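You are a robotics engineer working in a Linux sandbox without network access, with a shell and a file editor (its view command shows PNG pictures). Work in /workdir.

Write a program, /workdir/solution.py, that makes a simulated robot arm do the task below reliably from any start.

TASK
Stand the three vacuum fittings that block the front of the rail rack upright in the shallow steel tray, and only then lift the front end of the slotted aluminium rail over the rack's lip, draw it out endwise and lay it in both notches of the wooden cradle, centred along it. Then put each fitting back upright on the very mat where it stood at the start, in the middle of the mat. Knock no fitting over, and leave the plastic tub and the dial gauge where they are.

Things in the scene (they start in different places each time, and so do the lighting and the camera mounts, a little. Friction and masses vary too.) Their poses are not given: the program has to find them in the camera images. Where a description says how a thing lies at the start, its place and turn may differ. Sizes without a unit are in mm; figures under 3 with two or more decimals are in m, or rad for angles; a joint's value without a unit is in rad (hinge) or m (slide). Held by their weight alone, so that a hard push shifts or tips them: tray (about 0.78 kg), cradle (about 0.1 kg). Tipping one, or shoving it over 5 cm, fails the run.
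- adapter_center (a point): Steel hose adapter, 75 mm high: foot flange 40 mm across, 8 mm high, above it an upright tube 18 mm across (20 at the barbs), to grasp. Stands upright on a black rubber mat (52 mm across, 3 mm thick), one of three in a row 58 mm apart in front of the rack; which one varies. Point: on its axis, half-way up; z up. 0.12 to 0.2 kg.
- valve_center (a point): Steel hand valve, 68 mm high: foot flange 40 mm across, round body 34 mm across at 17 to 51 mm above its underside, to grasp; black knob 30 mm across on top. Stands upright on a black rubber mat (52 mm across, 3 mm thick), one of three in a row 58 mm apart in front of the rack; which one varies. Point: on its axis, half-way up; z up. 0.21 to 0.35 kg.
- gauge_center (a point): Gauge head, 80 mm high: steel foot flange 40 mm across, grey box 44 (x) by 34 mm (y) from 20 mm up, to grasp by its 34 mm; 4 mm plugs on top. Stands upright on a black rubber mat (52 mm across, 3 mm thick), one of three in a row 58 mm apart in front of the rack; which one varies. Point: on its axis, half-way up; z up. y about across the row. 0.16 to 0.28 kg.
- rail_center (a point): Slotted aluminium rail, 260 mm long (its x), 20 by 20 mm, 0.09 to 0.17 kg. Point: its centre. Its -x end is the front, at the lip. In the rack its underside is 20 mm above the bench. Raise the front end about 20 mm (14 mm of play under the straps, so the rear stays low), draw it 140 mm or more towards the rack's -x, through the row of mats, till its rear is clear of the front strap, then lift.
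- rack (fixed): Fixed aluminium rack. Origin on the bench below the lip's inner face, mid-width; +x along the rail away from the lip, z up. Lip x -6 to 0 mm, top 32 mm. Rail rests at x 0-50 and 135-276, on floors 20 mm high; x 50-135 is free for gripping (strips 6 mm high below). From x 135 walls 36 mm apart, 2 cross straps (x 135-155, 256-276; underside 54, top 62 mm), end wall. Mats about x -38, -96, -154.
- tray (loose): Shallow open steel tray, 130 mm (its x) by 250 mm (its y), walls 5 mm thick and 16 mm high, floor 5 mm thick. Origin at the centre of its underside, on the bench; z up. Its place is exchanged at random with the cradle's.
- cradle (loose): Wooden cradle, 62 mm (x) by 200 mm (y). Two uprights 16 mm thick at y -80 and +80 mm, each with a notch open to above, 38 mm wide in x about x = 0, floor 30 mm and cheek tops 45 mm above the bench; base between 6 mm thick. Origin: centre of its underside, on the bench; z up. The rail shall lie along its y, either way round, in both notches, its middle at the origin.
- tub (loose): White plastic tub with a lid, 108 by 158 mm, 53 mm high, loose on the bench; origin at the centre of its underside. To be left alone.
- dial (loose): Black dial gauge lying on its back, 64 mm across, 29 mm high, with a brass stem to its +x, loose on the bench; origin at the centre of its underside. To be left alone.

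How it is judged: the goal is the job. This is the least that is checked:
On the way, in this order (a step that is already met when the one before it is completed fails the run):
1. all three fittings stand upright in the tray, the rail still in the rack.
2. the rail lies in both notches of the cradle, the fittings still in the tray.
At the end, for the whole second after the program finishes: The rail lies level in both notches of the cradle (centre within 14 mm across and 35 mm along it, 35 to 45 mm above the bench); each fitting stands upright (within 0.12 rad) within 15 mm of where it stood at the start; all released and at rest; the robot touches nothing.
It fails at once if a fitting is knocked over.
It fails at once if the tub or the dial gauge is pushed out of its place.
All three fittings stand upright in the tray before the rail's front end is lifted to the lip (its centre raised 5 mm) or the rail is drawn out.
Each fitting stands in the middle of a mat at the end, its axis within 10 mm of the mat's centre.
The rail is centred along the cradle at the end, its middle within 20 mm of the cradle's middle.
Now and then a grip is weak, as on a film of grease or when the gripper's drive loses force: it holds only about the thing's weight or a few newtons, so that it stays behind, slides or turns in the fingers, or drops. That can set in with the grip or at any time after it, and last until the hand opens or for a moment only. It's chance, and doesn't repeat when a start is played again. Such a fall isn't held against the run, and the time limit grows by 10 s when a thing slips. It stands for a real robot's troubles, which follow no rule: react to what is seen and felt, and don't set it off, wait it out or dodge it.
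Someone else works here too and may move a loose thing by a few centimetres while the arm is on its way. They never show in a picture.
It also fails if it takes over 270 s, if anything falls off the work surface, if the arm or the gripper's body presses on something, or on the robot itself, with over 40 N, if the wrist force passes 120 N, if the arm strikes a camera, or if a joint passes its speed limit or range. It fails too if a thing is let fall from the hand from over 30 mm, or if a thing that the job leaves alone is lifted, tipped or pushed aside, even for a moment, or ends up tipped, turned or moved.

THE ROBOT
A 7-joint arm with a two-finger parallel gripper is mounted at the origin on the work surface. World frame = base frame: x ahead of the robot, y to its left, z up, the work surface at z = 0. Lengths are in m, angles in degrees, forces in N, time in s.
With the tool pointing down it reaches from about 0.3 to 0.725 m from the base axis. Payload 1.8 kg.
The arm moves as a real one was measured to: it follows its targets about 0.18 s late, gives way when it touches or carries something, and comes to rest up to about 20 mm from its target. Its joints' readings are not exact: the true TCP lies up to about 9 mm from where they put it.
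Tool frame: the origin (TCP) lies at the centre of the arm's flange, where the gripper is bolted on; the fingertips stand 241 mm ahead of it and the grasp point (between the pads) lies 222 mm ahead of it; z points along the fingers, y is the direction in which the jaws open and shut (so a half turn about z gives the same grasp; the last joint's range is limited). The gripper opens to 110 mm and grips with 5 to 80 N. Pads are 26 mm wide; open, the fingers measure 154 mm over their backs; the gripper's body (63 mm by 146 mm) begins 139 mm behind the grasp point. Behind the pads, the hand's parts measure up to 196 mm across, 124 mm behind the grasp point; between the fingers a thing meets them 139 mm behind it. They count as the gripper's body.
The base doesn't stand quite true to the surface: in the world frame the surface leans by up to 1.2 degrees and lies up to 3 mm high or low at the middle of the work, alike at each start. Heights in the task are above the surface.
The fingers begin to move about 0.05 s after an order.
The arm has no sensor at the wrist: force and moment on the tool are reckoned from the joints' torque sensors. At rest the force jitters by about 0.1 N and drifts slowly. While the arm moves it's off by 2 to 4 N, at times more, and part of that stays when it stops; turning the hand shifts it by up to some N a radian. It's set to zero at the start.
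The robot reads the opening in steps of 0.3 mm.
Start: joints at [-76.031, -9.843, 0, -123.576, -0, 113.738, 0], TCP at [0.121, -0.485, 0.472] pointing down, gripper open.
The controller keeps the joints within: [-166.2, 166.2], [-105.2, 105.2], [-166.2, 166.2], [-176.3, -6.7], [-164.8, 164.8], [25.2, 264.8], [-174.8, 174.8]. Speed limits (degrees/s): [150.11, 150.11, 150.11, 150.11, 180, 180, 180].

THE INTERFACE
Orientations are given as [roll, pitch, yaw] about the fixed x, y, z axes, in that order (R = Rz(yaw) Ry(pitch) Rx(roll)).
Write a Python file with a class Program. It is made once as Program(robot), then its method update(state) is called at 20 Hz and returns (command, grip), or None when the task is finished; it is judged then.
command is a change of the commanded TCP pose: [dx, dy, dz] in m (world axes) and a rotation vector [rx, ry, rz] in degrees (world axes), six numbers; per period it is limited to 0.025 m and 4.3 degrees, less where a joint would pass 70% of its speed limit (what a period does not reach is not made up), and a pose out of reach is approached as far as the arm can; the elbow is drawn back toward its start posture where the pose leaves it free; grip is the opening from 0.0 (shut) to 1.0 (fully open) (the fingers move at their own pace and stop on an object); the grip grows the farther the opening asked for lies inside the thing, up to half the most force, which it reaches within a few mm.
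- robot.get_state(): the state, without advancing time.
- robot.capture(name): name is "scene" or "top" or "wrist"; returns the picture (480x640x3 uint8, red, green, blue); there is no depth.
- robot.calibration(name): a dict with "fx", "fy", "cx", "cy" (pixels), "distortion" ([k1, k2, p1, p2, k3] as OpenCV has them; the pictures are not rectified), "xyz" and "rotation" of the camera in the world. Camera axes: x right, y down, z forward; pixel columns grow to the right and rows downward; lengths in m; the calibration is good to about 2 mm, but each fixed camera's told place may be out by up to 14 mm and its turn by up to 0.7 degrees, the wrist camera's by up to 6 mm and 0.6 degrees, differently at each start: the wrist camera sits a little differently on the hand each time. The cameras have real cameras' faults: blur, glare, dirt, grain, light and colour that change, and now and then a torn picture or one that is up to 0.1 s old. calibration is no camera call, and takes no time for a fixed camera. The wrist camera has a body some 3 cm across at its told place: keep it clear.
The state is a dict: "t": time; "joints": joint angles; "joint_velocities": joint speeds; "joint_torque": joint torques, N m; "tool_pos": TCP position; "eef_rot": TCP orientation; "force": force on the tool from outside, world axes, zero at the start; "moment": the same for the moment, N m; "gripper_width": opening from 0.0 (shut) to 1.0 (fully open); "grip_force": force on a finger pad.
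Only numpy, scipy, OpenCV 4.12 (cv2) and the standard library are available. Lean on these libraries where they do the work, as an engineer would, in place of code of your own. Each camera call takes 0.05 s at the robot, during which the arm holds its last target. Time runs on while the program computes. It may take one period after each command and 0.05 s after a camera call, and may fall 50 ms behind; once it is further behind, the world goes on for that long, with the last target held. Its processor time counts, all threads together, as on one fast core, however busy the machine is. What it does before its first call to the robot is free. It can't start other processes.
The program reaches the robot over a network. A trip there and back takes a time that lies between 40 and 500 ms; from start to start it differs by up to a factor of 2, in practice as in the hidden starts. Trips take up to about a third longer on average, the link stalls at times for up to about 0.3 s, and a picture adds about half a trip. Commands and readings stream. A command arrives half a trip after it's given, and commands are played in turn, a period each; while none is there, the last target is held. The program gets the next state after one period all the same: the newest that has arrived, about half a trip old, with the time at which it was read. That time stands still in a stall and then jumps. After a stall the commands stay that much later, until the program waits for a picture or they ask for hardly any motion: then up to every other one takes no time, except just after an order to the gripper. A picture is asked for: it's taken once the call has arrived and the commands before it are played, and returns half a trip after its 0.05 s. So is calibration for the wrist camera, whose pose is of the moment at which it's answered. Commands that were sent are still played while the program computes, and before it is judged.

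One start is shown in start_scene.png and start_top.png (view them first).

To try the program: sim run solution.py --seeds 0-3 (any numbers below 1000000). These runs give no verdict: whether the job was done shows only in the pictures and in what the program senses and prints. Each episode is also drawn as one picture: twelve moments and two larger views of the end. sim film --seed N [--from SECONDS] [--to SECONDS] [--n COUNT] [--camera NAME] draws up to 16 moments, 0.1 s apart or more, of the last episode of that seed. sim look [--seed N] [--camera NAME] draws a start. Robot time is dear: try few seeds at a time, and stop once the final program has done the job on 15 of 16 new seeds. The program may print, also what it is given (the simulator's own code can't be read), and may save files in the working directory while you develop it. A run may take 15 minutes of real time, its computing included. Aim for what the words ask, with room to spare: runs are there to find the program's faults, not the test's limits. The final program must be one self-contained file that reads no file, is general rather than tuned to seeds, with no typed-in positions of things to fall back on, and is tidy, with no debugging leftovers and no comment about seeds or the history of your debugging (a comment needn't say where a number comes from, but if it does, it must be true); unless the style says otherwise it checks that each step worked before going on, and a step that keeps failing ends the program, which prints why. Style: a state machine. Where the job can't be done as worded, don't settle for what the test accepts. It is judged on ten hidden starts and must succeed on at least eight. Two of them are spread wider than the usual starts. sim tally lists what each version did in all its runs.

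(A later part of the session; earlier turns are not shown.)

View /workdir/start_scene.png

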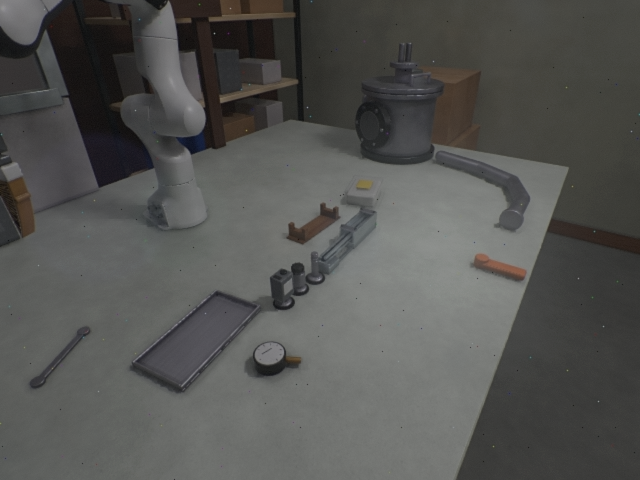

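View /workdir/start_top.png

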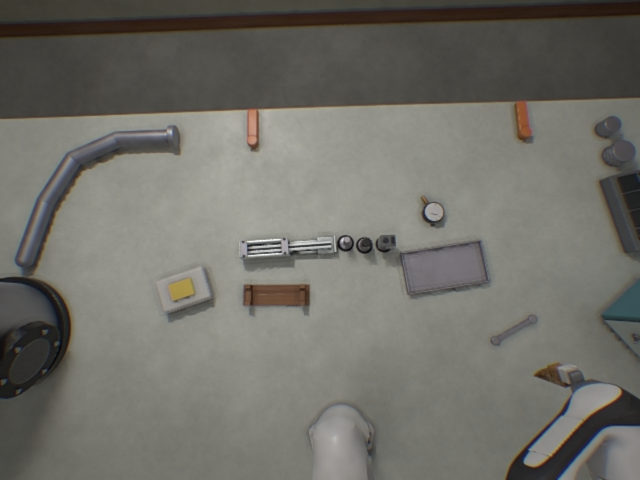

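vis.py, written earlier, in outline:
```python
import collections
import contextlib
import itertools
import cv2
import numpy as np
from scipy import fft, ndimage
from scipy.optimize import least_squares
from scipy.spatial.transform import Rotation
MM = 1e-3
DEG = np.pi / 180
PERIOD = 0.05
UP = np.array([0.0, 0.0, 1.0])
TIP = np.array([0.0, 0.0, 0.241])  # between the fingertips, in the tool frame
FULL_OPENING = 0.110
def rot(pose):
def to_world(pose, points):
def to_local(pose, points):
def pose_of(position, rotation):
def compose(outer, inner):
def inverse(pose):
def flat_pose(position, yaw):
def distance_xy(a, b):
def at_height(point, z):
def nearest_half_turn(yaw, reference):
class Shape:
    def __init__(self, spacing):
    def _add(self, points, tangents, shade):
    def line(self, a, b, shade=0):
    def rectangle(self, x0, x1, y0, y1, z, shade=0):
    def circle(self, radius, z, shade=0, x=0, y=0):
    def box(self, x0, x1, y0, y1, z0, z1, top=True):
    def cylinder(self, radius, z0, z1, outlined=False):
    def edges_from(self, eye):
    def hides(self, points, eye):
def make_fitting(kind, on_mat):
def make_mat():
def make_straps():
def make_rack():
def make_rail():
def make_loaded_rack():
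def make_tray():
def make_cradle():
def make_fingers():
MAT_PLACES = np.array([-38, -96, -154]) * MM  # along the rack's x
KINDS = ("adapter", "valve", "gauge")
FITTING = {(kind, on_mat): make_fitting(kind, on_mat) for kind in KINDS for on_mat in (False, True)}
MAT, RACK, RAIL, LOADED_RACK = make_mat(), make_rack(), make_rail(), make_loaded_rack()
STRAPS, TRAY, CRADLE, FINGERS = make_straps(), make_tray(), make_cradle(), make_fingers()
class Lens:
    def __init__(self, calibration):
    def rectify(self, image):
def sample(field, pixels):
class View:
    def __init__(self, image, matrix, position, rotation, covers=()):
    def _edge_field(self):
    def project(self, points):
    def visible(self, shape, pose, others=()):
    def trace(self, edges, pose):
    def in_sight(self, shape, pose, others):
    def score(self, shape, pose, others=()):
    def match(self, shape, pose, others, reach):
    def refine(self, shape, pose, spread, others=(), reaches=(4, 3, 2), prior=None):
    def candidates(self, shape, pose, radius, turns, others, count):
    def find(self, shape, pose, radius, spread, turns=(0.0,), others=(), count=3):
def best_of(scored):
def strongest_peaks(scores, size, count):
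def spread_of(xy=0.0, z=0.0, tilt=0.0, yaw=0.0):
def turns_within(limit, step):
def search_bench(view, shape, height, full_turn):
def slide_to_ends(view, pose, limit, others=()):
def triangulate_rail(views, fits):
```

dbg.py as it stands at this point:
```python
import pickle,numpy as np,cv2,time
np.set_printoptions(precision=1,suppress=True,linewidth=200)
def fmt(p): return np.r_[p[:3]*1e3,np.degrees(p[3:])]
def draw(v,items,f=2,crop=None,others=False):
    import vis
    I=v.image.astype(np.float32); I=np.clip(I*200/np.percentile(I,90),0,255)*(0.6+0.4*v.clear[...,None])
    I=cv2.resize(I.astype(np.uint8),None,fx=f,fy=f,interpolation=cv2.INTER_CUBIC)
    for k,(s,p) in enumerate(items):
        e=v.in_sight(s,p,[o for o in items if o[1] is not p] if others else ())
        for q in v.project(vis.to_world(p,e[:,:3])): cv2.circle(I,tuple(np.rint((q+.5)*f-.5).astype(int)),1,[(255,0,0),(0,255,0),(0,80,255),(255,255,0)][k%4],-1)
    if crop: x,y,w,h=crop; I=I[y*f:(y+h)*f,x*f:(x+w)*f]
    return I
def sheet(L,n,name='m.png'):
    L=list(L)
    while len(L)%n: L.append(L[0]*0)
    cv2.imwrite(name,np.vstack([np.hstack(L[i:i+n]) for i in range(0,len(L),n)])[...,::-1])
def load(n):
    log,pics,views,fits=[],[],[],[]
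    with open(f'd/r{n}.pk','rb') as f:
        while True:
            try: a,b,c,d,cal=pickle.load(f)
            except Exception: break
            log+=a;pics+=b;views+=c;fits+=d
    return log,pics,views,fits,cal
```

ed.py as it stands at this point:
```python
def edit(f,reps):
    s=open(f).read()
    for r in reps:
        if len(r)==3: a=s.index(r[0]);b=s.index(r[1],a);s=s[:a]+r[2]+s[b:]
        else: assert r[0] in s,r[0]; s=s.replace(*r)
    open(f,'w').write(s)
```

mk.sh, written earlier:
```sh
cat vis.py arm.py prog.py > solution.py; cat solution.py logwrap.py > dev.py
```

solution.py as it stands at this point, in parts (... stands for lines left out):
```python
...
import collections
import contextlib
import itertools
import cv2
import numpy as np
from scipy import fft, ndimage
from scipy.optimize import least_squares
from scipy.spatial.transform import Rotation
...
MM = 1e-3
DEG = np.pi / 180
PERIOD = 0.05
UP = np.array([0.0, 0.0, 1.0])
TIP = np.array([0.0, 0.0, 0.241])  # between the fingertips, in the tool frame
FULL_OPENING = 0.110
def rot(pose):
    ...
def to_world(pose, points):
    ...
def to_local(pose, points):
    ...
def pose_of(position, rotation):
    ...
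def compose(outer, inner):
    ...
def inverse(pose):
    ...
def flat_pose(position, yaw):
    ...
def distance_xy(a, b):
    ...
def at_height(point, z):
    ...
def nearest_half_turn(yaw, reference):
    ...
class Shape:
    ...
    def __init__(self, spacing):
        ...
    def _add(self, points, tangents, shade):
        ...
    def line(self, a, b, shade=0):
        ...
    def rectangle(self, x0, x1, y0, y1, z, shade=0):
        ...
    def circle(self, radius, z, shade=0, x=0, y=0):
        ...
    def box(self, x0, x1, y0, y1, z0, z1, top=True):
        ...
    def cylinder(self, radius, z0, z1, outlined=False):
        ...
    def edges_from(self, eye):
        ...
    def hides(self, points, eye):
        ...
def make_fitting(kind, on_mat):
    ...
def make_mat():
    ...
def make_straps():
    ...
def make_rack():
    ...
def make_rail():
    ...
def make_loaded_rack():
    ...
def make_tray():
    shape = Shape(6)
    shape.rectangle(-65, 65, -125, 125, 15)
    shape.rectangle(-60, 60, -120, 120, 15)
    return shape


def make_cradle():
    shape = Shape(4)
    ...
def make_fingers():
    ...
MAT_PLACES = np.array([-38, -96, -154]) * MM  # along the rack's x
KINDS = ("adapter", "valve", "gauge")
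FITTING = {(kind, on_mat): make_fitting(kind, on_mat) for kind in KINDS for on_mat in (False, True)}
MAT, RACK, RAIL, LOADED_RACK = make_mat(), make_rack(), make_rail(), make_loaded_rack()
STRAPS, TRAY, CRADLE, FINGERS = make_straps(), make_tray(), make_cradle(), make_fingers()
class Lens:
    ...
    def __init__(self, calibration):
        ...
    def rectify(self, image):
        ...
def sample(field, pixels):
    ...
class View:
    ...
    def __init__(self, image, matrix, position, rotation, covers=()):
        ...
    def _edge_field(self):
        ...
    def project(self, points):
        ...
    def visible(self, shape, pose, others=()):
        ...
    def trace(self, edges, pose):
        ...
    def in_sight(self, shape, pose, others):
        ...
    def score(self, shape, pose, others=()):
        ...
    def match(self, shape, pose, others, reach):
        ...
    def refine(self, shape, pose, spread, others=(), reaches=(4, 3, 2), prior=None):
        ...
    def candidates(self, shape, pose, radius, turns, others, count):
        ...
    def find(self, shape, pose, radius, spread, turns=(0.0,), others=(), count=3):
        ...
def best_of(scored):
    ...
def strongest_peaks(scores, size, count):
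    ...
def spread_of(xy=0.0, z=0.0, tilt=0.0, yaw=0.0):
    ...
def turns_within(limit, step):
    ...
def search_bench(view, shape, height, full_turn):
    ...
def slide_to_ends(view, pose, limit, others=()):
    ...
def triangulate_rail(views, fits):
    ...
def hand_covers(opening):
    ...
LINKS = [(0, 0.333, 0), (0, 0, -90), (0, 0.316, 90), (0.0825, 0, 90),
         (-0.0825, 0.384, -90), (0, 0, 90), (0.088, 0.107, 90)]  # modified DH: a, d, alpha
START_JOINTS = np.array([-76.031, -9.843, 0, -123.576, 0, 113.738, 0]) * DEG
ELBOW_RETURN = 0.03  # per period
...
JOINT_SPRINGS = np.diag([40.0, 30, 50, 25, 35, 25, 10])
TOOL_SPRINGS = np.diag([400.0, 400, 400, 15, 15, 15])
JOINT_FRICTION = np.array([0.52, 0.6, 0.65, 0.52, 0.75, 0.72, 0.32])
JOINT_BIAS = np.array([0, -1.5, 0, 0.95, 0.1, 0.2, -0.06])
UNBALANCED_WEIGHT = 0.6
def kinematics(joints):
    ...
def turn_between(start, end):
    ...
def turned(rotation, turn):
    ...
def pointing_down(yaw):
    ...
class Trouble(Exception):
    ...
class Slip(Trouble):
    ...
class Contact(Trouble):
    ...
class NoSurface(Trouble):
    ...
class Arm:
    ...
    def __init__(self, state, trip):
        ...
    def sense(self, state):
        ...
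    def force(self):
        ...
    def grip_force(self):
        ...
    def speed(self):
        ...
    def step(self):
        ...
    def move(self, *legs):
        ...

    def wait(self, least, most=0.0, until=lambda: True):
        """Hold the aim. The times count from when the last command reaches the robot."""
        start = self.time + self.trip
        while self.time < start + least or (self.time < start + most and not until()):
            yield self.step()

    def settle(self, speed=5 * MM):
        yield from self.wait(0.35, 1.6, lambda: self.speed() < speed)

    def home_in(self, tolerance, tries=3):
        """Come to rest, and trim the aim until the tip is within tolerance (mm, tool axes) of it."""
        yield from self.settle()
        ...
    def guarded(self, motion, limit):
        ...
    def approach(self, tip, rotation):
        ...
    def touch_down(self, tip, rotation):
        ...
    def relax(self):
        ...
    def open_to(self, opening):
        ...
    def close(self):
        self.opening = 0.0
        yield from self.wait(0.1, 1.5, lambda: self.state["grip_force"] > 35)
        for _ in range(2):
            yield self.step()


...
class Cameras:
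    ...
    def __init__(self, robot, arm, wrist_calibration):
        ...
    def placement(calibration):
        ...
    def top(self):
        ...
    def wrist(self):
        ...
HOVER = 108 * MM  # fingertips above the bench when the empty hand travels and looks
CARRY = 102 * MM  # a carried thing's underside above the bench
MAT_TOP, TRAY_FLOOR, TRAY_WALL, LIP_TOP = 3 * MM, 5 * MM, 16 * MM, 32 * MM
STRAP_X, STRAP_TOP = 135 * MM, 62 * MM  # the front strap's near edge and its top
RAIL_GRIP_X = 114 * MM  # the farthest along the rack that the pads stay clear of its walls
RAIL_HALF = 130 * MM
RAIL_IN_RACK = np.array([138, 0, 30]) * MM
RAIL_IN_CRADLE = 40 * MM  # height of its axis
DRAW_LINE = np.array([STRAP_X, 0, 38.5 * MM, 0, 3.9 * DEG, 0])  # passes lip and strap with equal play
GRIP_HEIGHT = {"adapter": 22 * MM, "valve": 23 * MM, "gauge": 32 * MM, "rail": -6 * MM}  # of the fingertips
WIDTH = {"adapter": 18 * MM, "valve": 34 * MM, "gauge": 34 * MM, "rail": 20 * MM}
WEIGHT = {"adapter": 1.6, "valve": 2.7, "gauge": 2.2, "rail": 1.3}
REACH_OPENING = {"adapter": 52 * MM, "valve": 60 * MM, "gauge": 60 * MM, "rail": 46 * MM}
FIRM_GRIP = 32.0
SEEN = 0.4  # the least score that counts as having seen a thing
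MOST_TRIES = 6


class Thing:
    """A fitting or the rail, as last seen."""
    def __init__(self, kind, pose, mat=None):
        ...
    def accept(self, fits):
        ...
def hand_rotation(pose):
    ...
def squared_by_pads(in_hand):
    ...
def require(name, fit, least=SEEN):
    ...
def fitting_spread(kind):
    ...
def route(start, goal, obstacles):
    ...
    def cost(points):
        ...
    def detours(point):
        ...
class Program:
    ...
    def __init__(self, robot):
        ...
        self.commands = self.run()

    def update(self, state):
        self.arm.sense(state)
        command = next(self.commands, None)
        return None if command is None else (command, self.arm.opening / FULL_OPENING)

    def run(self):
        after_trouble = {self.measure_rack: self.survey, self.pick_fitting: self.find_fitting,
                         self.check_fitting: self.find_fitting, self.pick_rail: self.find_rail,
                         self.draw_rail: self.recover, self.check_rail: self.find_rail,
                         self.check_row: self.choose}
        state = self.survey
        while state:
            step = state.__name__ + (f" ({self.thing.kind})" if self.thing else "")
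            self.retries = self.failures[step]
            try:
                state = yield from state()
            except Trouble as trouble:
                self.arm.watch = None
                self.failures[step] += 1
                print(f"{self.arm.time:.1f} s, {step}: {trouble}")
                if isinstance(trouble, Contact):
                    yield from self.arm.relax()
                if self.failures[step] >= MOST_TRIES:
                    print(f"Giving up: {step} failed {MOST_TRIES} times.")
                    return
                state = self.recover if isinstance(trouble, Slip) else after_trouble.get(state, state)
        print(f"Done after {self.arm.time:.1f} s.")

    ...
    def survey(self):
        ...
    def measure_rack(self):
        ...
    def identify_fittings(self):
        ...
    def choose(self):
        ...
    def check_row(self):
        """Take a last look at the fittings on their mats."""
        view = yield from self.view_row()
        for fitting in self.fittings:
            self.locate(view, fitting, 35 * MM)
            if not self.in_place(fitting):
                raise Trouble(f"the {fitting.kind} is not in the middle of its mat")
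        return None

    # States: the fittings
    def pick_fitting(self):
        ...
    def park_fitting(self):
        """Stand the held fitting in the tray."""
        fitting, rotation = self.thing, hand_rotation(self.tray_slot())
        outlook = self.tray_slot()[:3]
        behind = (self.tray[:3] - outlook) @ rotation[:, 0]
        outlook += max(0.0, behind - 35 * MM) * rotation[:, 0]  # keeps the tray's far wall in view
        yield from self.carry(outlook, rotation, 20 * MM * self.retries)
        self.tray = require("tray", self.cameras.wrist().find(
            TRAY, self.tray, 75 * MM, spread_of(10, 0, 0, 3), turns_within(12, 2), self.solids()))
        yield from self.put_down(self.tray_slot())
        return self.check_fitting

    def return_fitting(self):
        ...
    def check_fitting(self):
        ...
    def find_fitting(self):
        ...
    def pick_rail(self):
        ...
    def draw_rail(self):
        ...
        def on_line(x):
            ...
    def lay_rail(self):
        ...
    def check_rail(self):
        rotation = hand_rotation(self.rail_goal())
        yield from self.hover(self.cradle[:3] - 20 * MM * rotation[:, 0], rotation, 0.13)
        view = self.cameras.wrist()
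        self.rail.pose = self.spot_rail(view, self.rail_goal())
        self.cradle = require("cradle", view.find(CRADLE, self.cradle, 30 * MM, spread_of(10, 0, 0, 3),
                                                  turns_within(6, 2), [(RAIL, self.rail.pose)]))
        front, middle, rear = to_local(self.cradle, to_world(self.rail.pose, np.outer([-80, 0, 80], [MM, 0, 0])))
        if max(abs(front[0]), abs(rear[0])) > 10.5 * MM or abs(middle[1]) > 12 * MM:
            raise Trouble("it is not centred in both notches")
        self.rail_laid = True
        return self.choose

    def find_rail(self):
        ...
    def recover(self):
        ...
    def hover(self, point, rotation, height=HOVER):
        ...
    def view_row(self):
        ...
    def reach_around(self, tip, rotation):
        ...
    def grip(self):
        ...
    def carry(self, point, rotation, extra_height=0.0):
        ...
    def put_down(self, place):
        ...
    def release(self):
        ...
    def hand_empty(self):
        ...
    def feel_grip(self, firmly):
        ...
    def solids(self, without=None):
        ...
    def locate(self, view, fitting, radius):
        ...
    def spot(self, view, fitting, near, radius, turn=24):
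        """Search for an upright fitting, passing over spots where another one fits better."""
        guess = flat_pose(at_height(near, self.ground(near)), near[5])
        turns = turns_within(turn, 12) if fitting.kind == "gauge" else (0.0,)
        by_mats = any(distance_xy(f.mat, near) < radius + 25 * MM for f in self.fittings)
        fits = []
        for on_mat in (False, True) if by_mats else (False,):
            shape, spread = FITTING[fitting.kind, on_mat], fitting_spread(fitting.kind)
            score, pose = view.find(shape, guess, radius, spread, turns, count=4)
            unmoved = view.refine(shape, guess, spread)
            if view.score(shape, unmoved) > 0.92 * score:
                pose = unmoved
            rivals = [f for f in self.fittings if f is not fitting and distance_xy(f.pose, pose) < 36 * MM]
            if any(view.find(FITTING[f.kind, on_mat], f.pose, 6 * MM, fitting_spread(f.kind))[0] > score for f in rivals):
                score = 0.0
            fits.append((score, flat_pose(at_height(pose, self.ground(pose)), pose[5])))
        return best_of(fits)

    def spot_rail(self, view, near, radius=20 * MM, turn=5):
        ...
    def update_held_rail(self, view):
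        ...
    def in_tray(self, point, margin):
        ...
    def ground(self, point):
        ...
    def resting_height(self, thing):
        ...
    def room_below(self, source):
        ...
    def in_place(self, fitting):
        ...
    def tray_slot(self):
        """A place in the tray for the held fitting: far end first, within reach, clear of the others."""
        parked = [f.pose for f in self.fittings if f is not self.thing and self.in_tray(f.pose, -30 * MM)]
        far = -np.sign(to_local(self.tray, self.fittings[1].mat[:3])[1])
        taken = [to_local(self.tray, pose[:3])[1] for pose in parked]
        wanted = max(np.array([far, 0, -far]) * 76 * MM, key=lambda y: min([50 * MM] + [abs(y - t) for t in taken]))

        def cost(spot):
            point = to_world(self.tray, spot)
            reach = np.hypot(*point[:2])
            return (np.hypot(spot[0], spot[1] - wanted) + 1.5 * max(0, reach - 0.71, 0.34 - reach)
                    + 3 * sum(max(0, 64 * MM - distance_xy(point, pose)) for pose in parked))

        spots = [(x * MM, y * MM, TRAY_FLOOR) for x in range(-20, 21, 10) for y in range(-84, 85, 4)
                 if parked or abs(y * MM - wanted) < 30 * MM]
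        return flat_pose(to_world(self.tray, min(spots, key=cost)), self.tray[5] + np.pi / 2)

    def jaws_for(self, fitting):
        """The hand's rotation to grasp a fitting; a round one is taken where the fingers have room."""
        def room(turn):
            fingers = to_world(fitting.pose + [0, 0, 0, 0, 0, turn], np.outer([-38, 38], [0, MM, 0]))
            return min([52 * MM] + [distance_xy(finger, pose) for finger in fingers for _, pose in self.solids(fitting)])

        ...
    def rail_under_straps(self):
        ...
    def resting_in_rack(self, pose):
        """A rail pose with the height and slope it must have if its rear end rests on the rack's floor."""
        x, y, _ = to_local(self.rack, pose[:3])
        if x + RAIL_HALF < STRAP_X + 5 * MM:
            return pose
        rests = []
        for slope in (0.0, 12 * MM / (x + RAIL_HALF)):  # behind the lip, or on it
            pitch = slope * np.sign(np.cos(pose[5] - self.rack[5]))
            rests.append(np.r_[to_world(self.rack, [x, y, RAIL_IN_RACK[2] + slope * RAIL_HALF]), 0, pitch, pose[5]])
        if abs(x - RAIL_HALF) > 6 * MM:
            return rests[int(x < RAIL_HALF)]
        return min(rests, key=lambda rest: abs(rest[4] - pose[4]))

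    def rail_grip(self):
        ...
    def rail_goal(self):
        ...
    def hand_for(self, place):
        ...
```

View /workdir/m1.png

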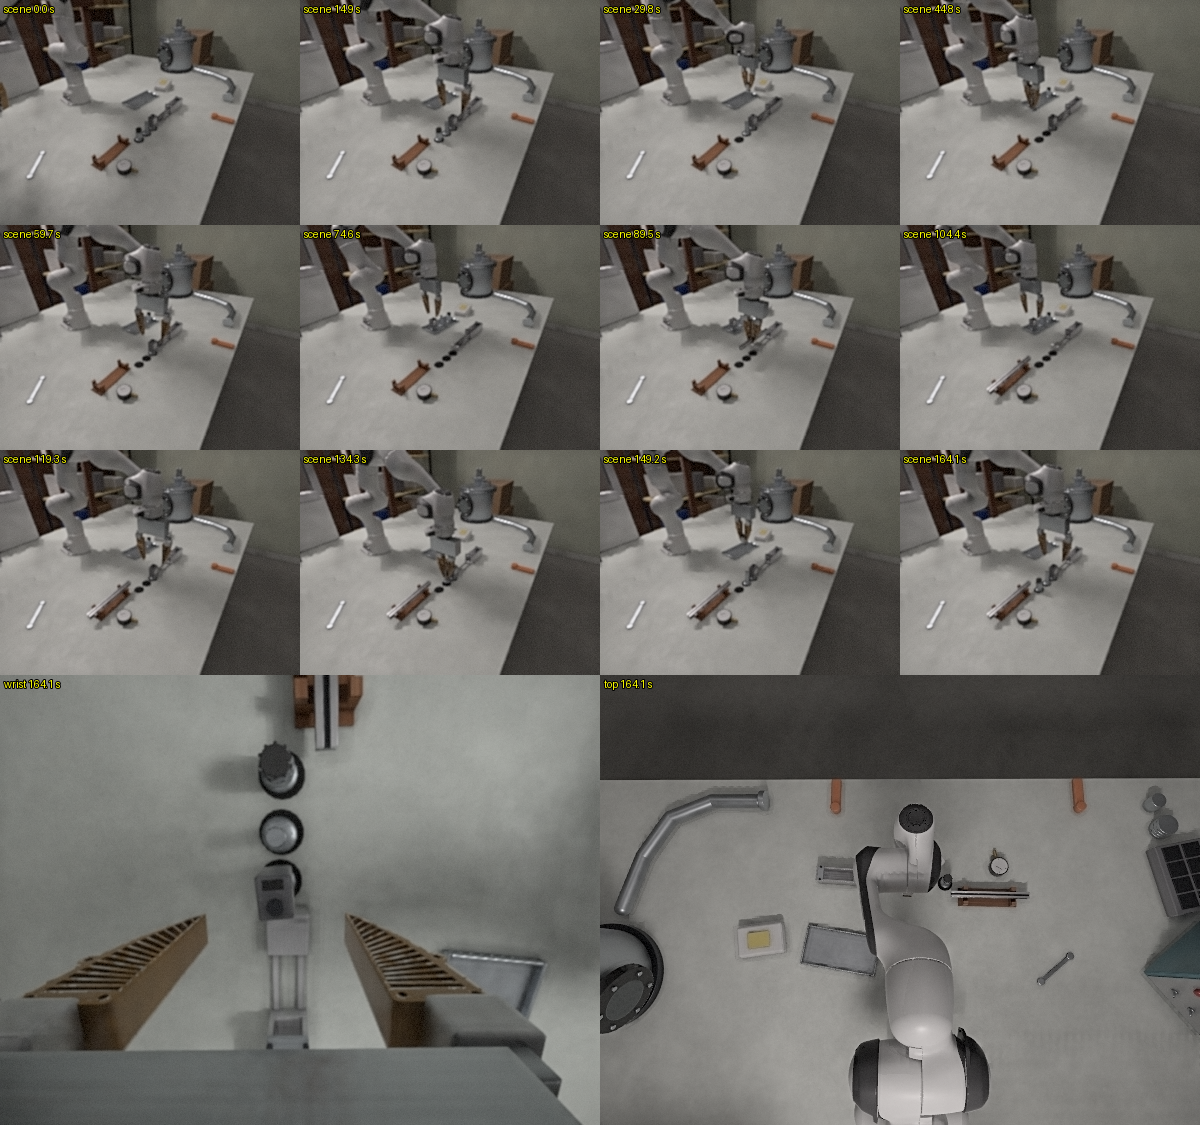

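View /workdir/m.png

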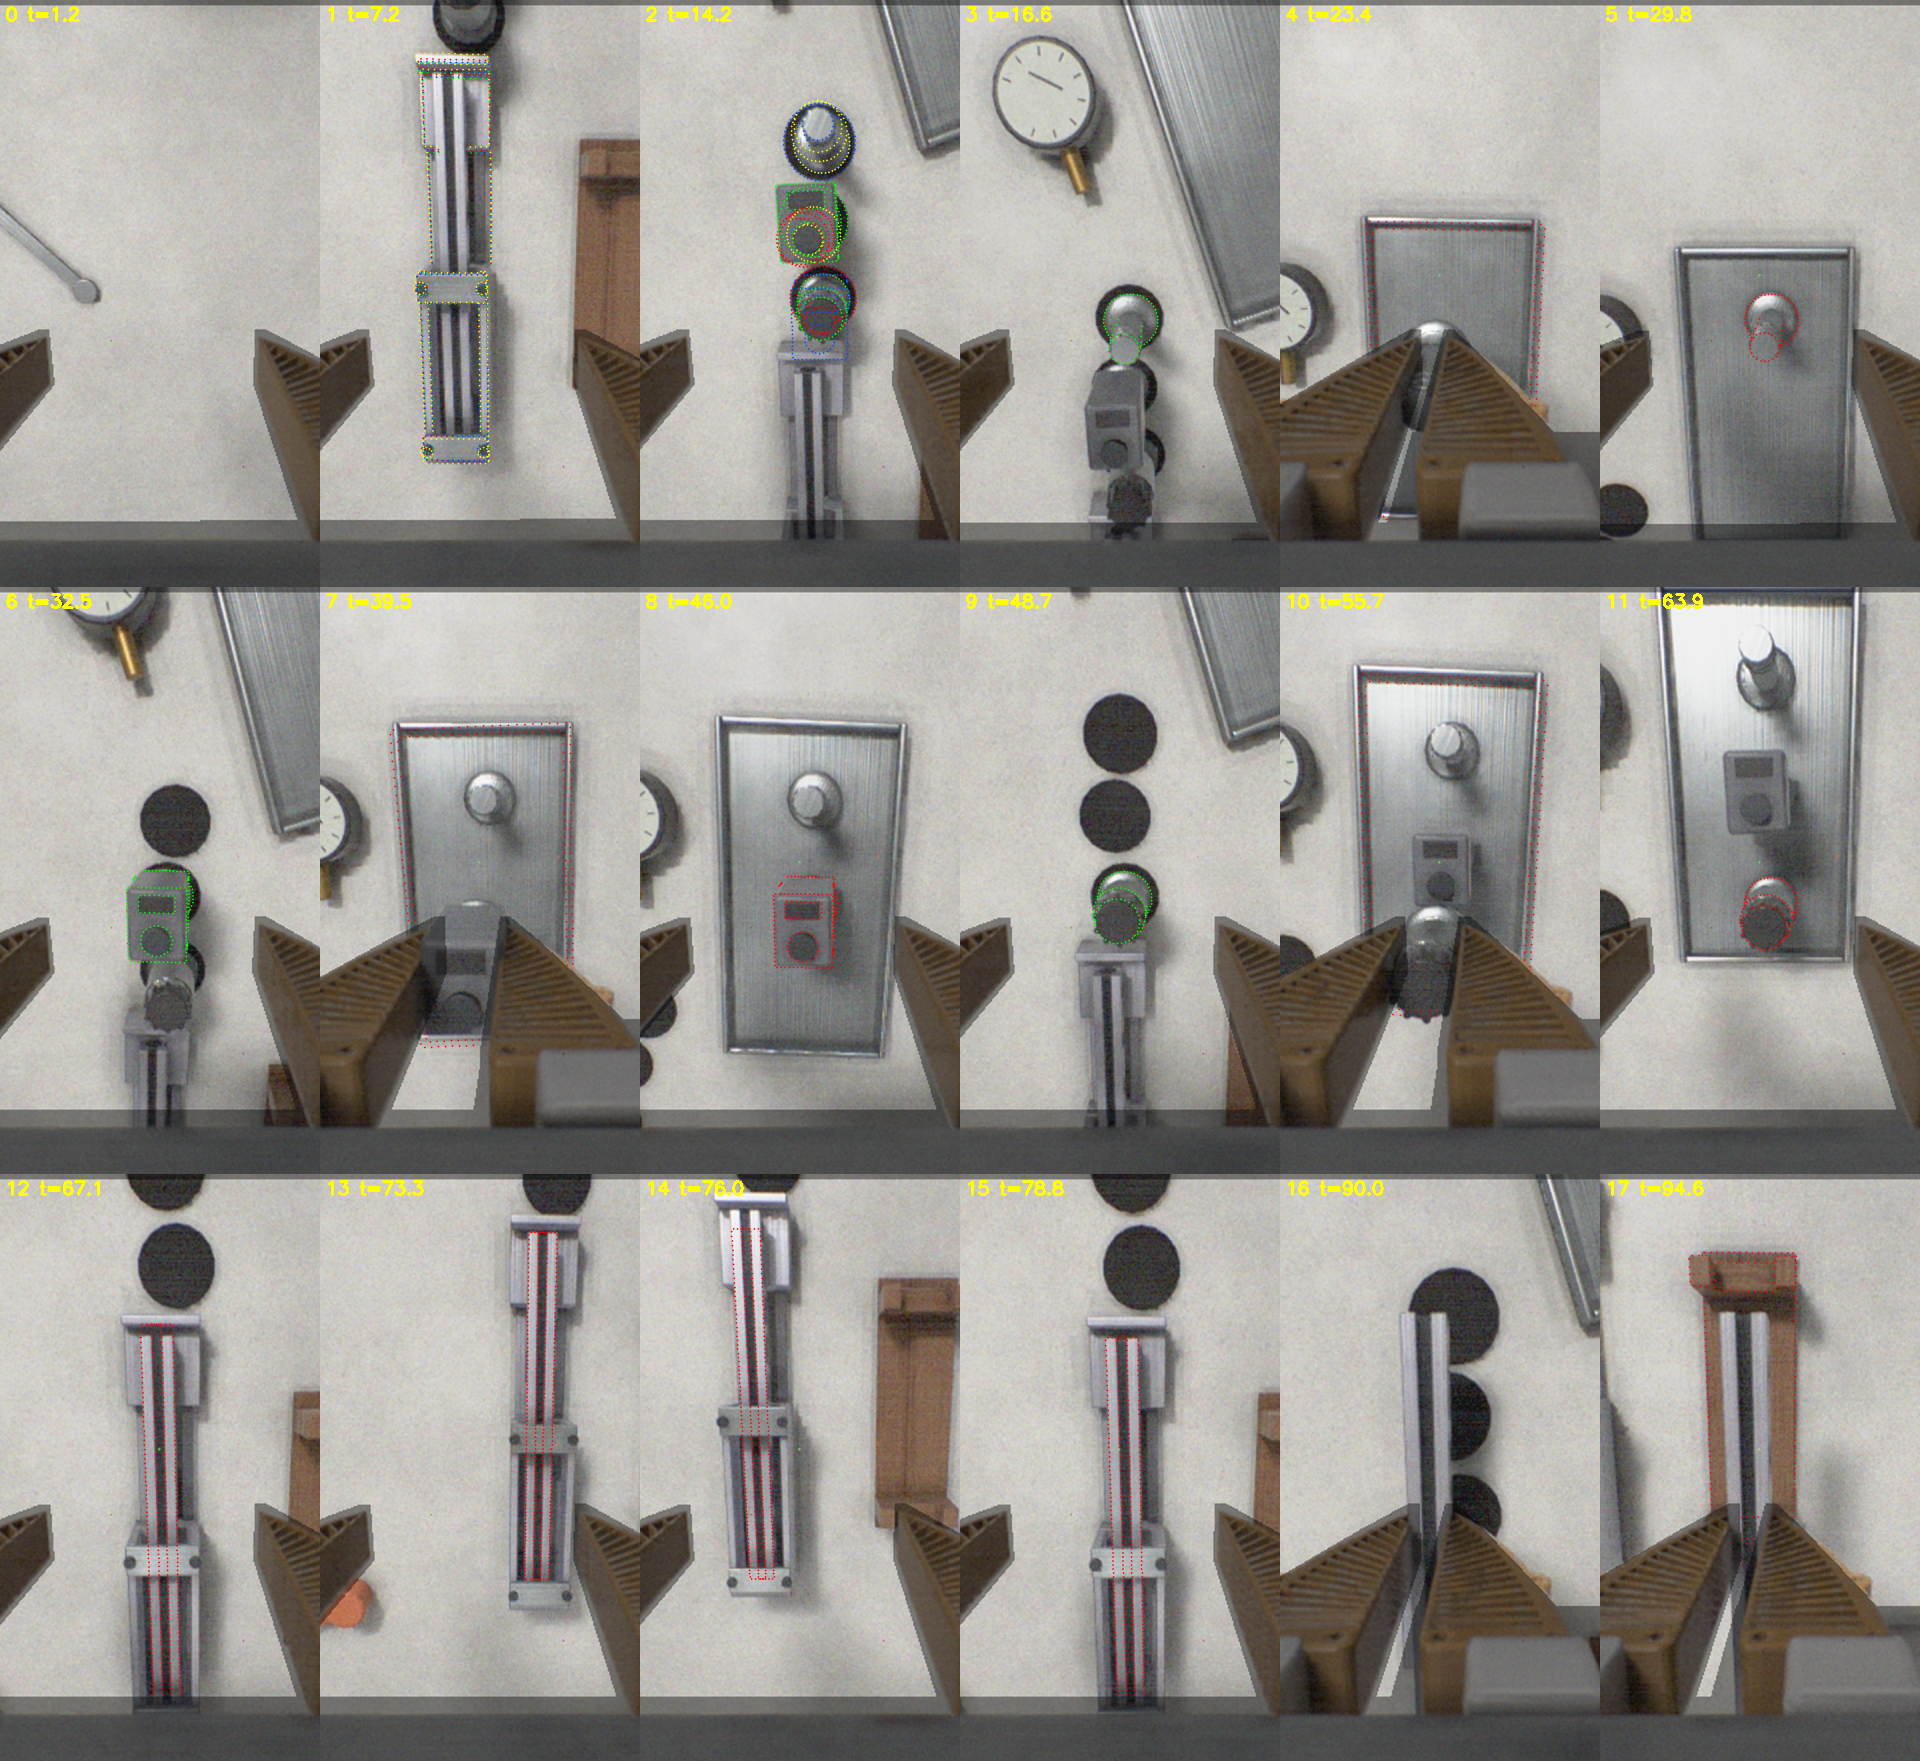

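```bash
cd /workdir; cat > t.py <<'E'
from vis import *; from dbg import *; import glob
def mk(v):
    s=Shape(6)
    if v==0: return TRAY
    for side in (-1,1):
        s.box(60*side,65*side,-125,125,0,15,top=False); s.box(-65,65,120*side,125*side,0,15,top=False)
    s.rectangle(-65,65,-125,125,15); s.rectangle(-60,60,-120,120,15); s.rectangle(-60,60,-120,120,5)
    if v==2: s.rectangle(-65,65,-125,125,0)
    return s
D=[]
for f in glob.glob('d/r*.pk'):
    log,pics,views,fits,cal=load(f[3:-3]);D.append([(View(*views[j][:5]),g) for j,k,s,p,g in fits if k=='TRAY'])
for v in (0,1,2):
    sh=mk(v);E=[];S=[]
    for d in D:
        R=[w.find(sh,g,.075,spread_of(10,0,0,3),turns_within(12,2),count=5) for w,g in d];S+=[r[0] for r in R];P=np.array([r[1] for r in R]);E.append(np.ptp(P[:,:2],axis=0)*1e3)
    print(v,round(min(S),2),np.array(E).T)
E
python3 t.py
```

```text
0 0.72 [[ 3.8  3.4  0.8  3.  11.9  7.2  5.5  3.5  6.6  3.8  0.7  1.9  0.9]
 [ 2.9  2.7  3.9  8.4  5.8  2.6  6.   3.1  2.8  4.9  1.6  4.7  1.2]]
1 0.67 [[1.9 6.8 6.1 4.9 6.5 7.4 3.8 2.1 1.6 1.6 1.4 1.5 0.9]
 [4.7 3.1 4.7 7.1 3.7 2.6 0.9 3.4 0.6 1.3 0.5 0.1 1.1]]
2 0.67 [[1.9 6.9 5.4 5.  6.4 7.4 5.2 2.2 6.  2.6 1.4 1.5 3.3]
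 [3.  2.9 3.5 7.1 3.3 2.5 5.2 2.9 1.6 1.2 0.7 0.1 1. ]]
```

```bash
cd /workdir; python3 - <<'E'
from ed import edit
edit('vis.py',[('''    shape.rectangle(-60, 60, -120, 120, 15)
''','''    shape.rectangle(-60, 60, -120, 120, 15)
    shape.rectangle(-60, 60, -120, 120, 5)
    for side in (-1, 1):
        shape.box(60 * side, 65 * side, -125, 125, 0, 15, top=False)
        shape.box(-65, 65, 120 * side, 125 * side, 0, 15, top=False)
''')])
edit('arm.py',[('''        yield from self.wait(0.1, 1.5, lambda: self.state["grip_force"] > 35)
        for _ in range(2):
''','''        yield from self.wait(0.1, 1.5, lambda: self.state["grip_force"] > 3)
        squeezed = self.time + 0.2
        while self.time < squeezed:
'''),('def settle(self, speed=5 * MM)','def settle(self)'),('self.speed() < speed','self.speed() < 5 * MM')])
edit('prog.py',[
('turns_within(12, 2), self.solids()))','turns_within(12, 2), self.solids(), count=5))'),
('* 76 * MM, key=lambda y: min([50 * MM]','* 68 * MM, key=lambda y: min([40 * MM]'),('64 * MM - distance','62 * MM - distance'),
('range(-20, 21, 10) for y in range(-84, 85, 4)','range(-16, 17, 8) for y in range(-76, 77, 4)'),('wanted) < 30 * MM]','wanted) < 14 * MM]'),
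('abs(x - RAIL_HALF) > 6 * MM','abs(x - RAIL_HALF) > 14 * MM'),
('''            rivals = [f for''','''                score = 0.0''','''            rivals = [view.find(FITTING[f.kind, on_mat], f.pose, 6 * MM, fitting_spread(f.kind))
                      for f in self.fittings if f is not fitting and distance_xy(f.pose, pose) < 36 * MM]
            if any(rival_score > score for rival_score, _ in rivals):
'''),
('''            return min([52 * MM] + [distance_xy(finger, pose) for finger in fingers for _, pose in self.solids(fitting)])''','''            return min(52 * MM, *(distance_xy(finger, pose) for finger in fingers for _, pose in self.solids(fitting)))'''),
('''        self.rail_laid = True
''','''        print(f"{self.arm.time:.1f} s, the rail lies in the cradle, {abs(middle[0]) / MM:.0f} mm across and "
              f"{abs(middle[1]) / MM:.0f} mm along from its middle")
        self.rail_laid = True
'''),
('''middle of its mat")
        return None''','''middle of its mat")
        print(f"{self.arm.time:.1f} s, done; from the middle of its mat: "
              + ", ".join(f"{f.kind} {distance_xy(f.pose, f.mat) / MM:.0f} mm" for f in self.fittings))
        return None'''),
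('''        print(f"Done after {self.arm.time:.1f} s.")
''',''),
('''    def run(self):
''','''    def run(self):
        """Step through the states. A failed one is tried again, unless another is listed to follow it."""
'''),
('FIRM_GRIP = 32.0','FIRM_GRIP = 32.0  # N; a sound grip reaches 40'),
])
E
sh mk.sh; awk 'length>120' solution.py; python3 -c "import solution" && sim run solution.py --seeds 2000-2005 | sed 's/peaks (.*limit)//'
```

```text
seed 2000: ran (174.22 s, 4.74 s of it while the program computed)
  : {'wrist_N': 8.73, 'joint_speed': 0.41}; upsets: ['tray was moved 18 mm at 5.2 s']
  printed:
    82.3 s, draw_rail (rail): the grip has gone weak
    116.0 s, the rail lies in the cradle, 1 mm across and 0 mm along from its middle
    172.6 s, done; from the middle of its mat: gauge 2 mm, valve 2 mm, adapter 2 mm
seed 2001: ran (159.37 s, 3.39 s of it while the program computed)
  : {'wrist_N': 8.52, 'joint_speed': 0.29}
  printed:
    100.7 s, the rail lies in the cradle, 2 mm across and 2 mm along from its middle
    157.7 s, done; from the middle of its mat: adapter 1 mm, gauge 0 mm, valve 2 mm
seed 2002: ran (164.3 s, 3.41 s of it while the program computed)
  : {'wrist_N': 8.54, 'joint_speed': 0.31}
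  printed:
    103.1 s, the rail lies in the cradle, 3 mm across and 1 mm along from its middle
    162.7 s, done; from the middle of its mat: adapter 1 mm, gauge 0 mm, valve 1 mm
seed 2003: ran (173.38 s, 3.33 s of it while the program computed)
  : {'wrist_N': 8.57, 'joint_speed': 0.31}
  printed:
    108.9 s, the rail lies in the cradle, 3 mm across and 1 mm along from its middle
    171.7 s, done; from the middle of its mat: gauge 1 mm, valve 3 mm, adapter 4 mm
seed 2004: ran (160.39 s, 3.4 s of it while the program computed)
  : {'wrist_N': 8.47, 'joint_speed': 0.33}; upsets: ['tray was moved 35 mm at 23.4 s']
  printed:
    99.4 s, the rail lies in the cradle, 4 mm across and 2 mm along from its middle
    158.8 s, done; from the middle of its mat: gauge 2 mm, adapter 5 mm, valve 3 mm
seed 2005: ran (149.03 s, 9.27 s of it while the program computed)
  : {'wrist_N': 20.75, 'joint_speed': 0.32}; upsets: ['tray was moved 27 mm at 5.0 s']
  printed:
    71.7 s, draw_rail (rail): the grip has gone weak
    86.6 s, draw_rail (rail): the hand met resistance
    101.6 s, draw_rail (rail): the hand met resistance
    116.4 s, draw_rail (rail): the hand met resistance
    131.1 s, draw_rail (rail): the hand met resistance
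    147.2 s, draw_rail (rail): the hand met resistance
    Giving up: draw_rail (rail) failed 6 times.
seed 2000 drawn, picture: /workdir/pics/film_34_2000.png
seed 2001 drawn, picture: /workdir/pics/film_34_2001.png
seed 2002 drawn, picture: /workdir/pics/film_34_2002.png
seed 2003 drawn, picture: /workdir/pics/film_34_2003.png
seed 2004 drawn, picture: /workdir/pics/film_34_2004.png
seed 2005 drawn, picture: /workdir/pics/film_34_2005.png
6 run
```

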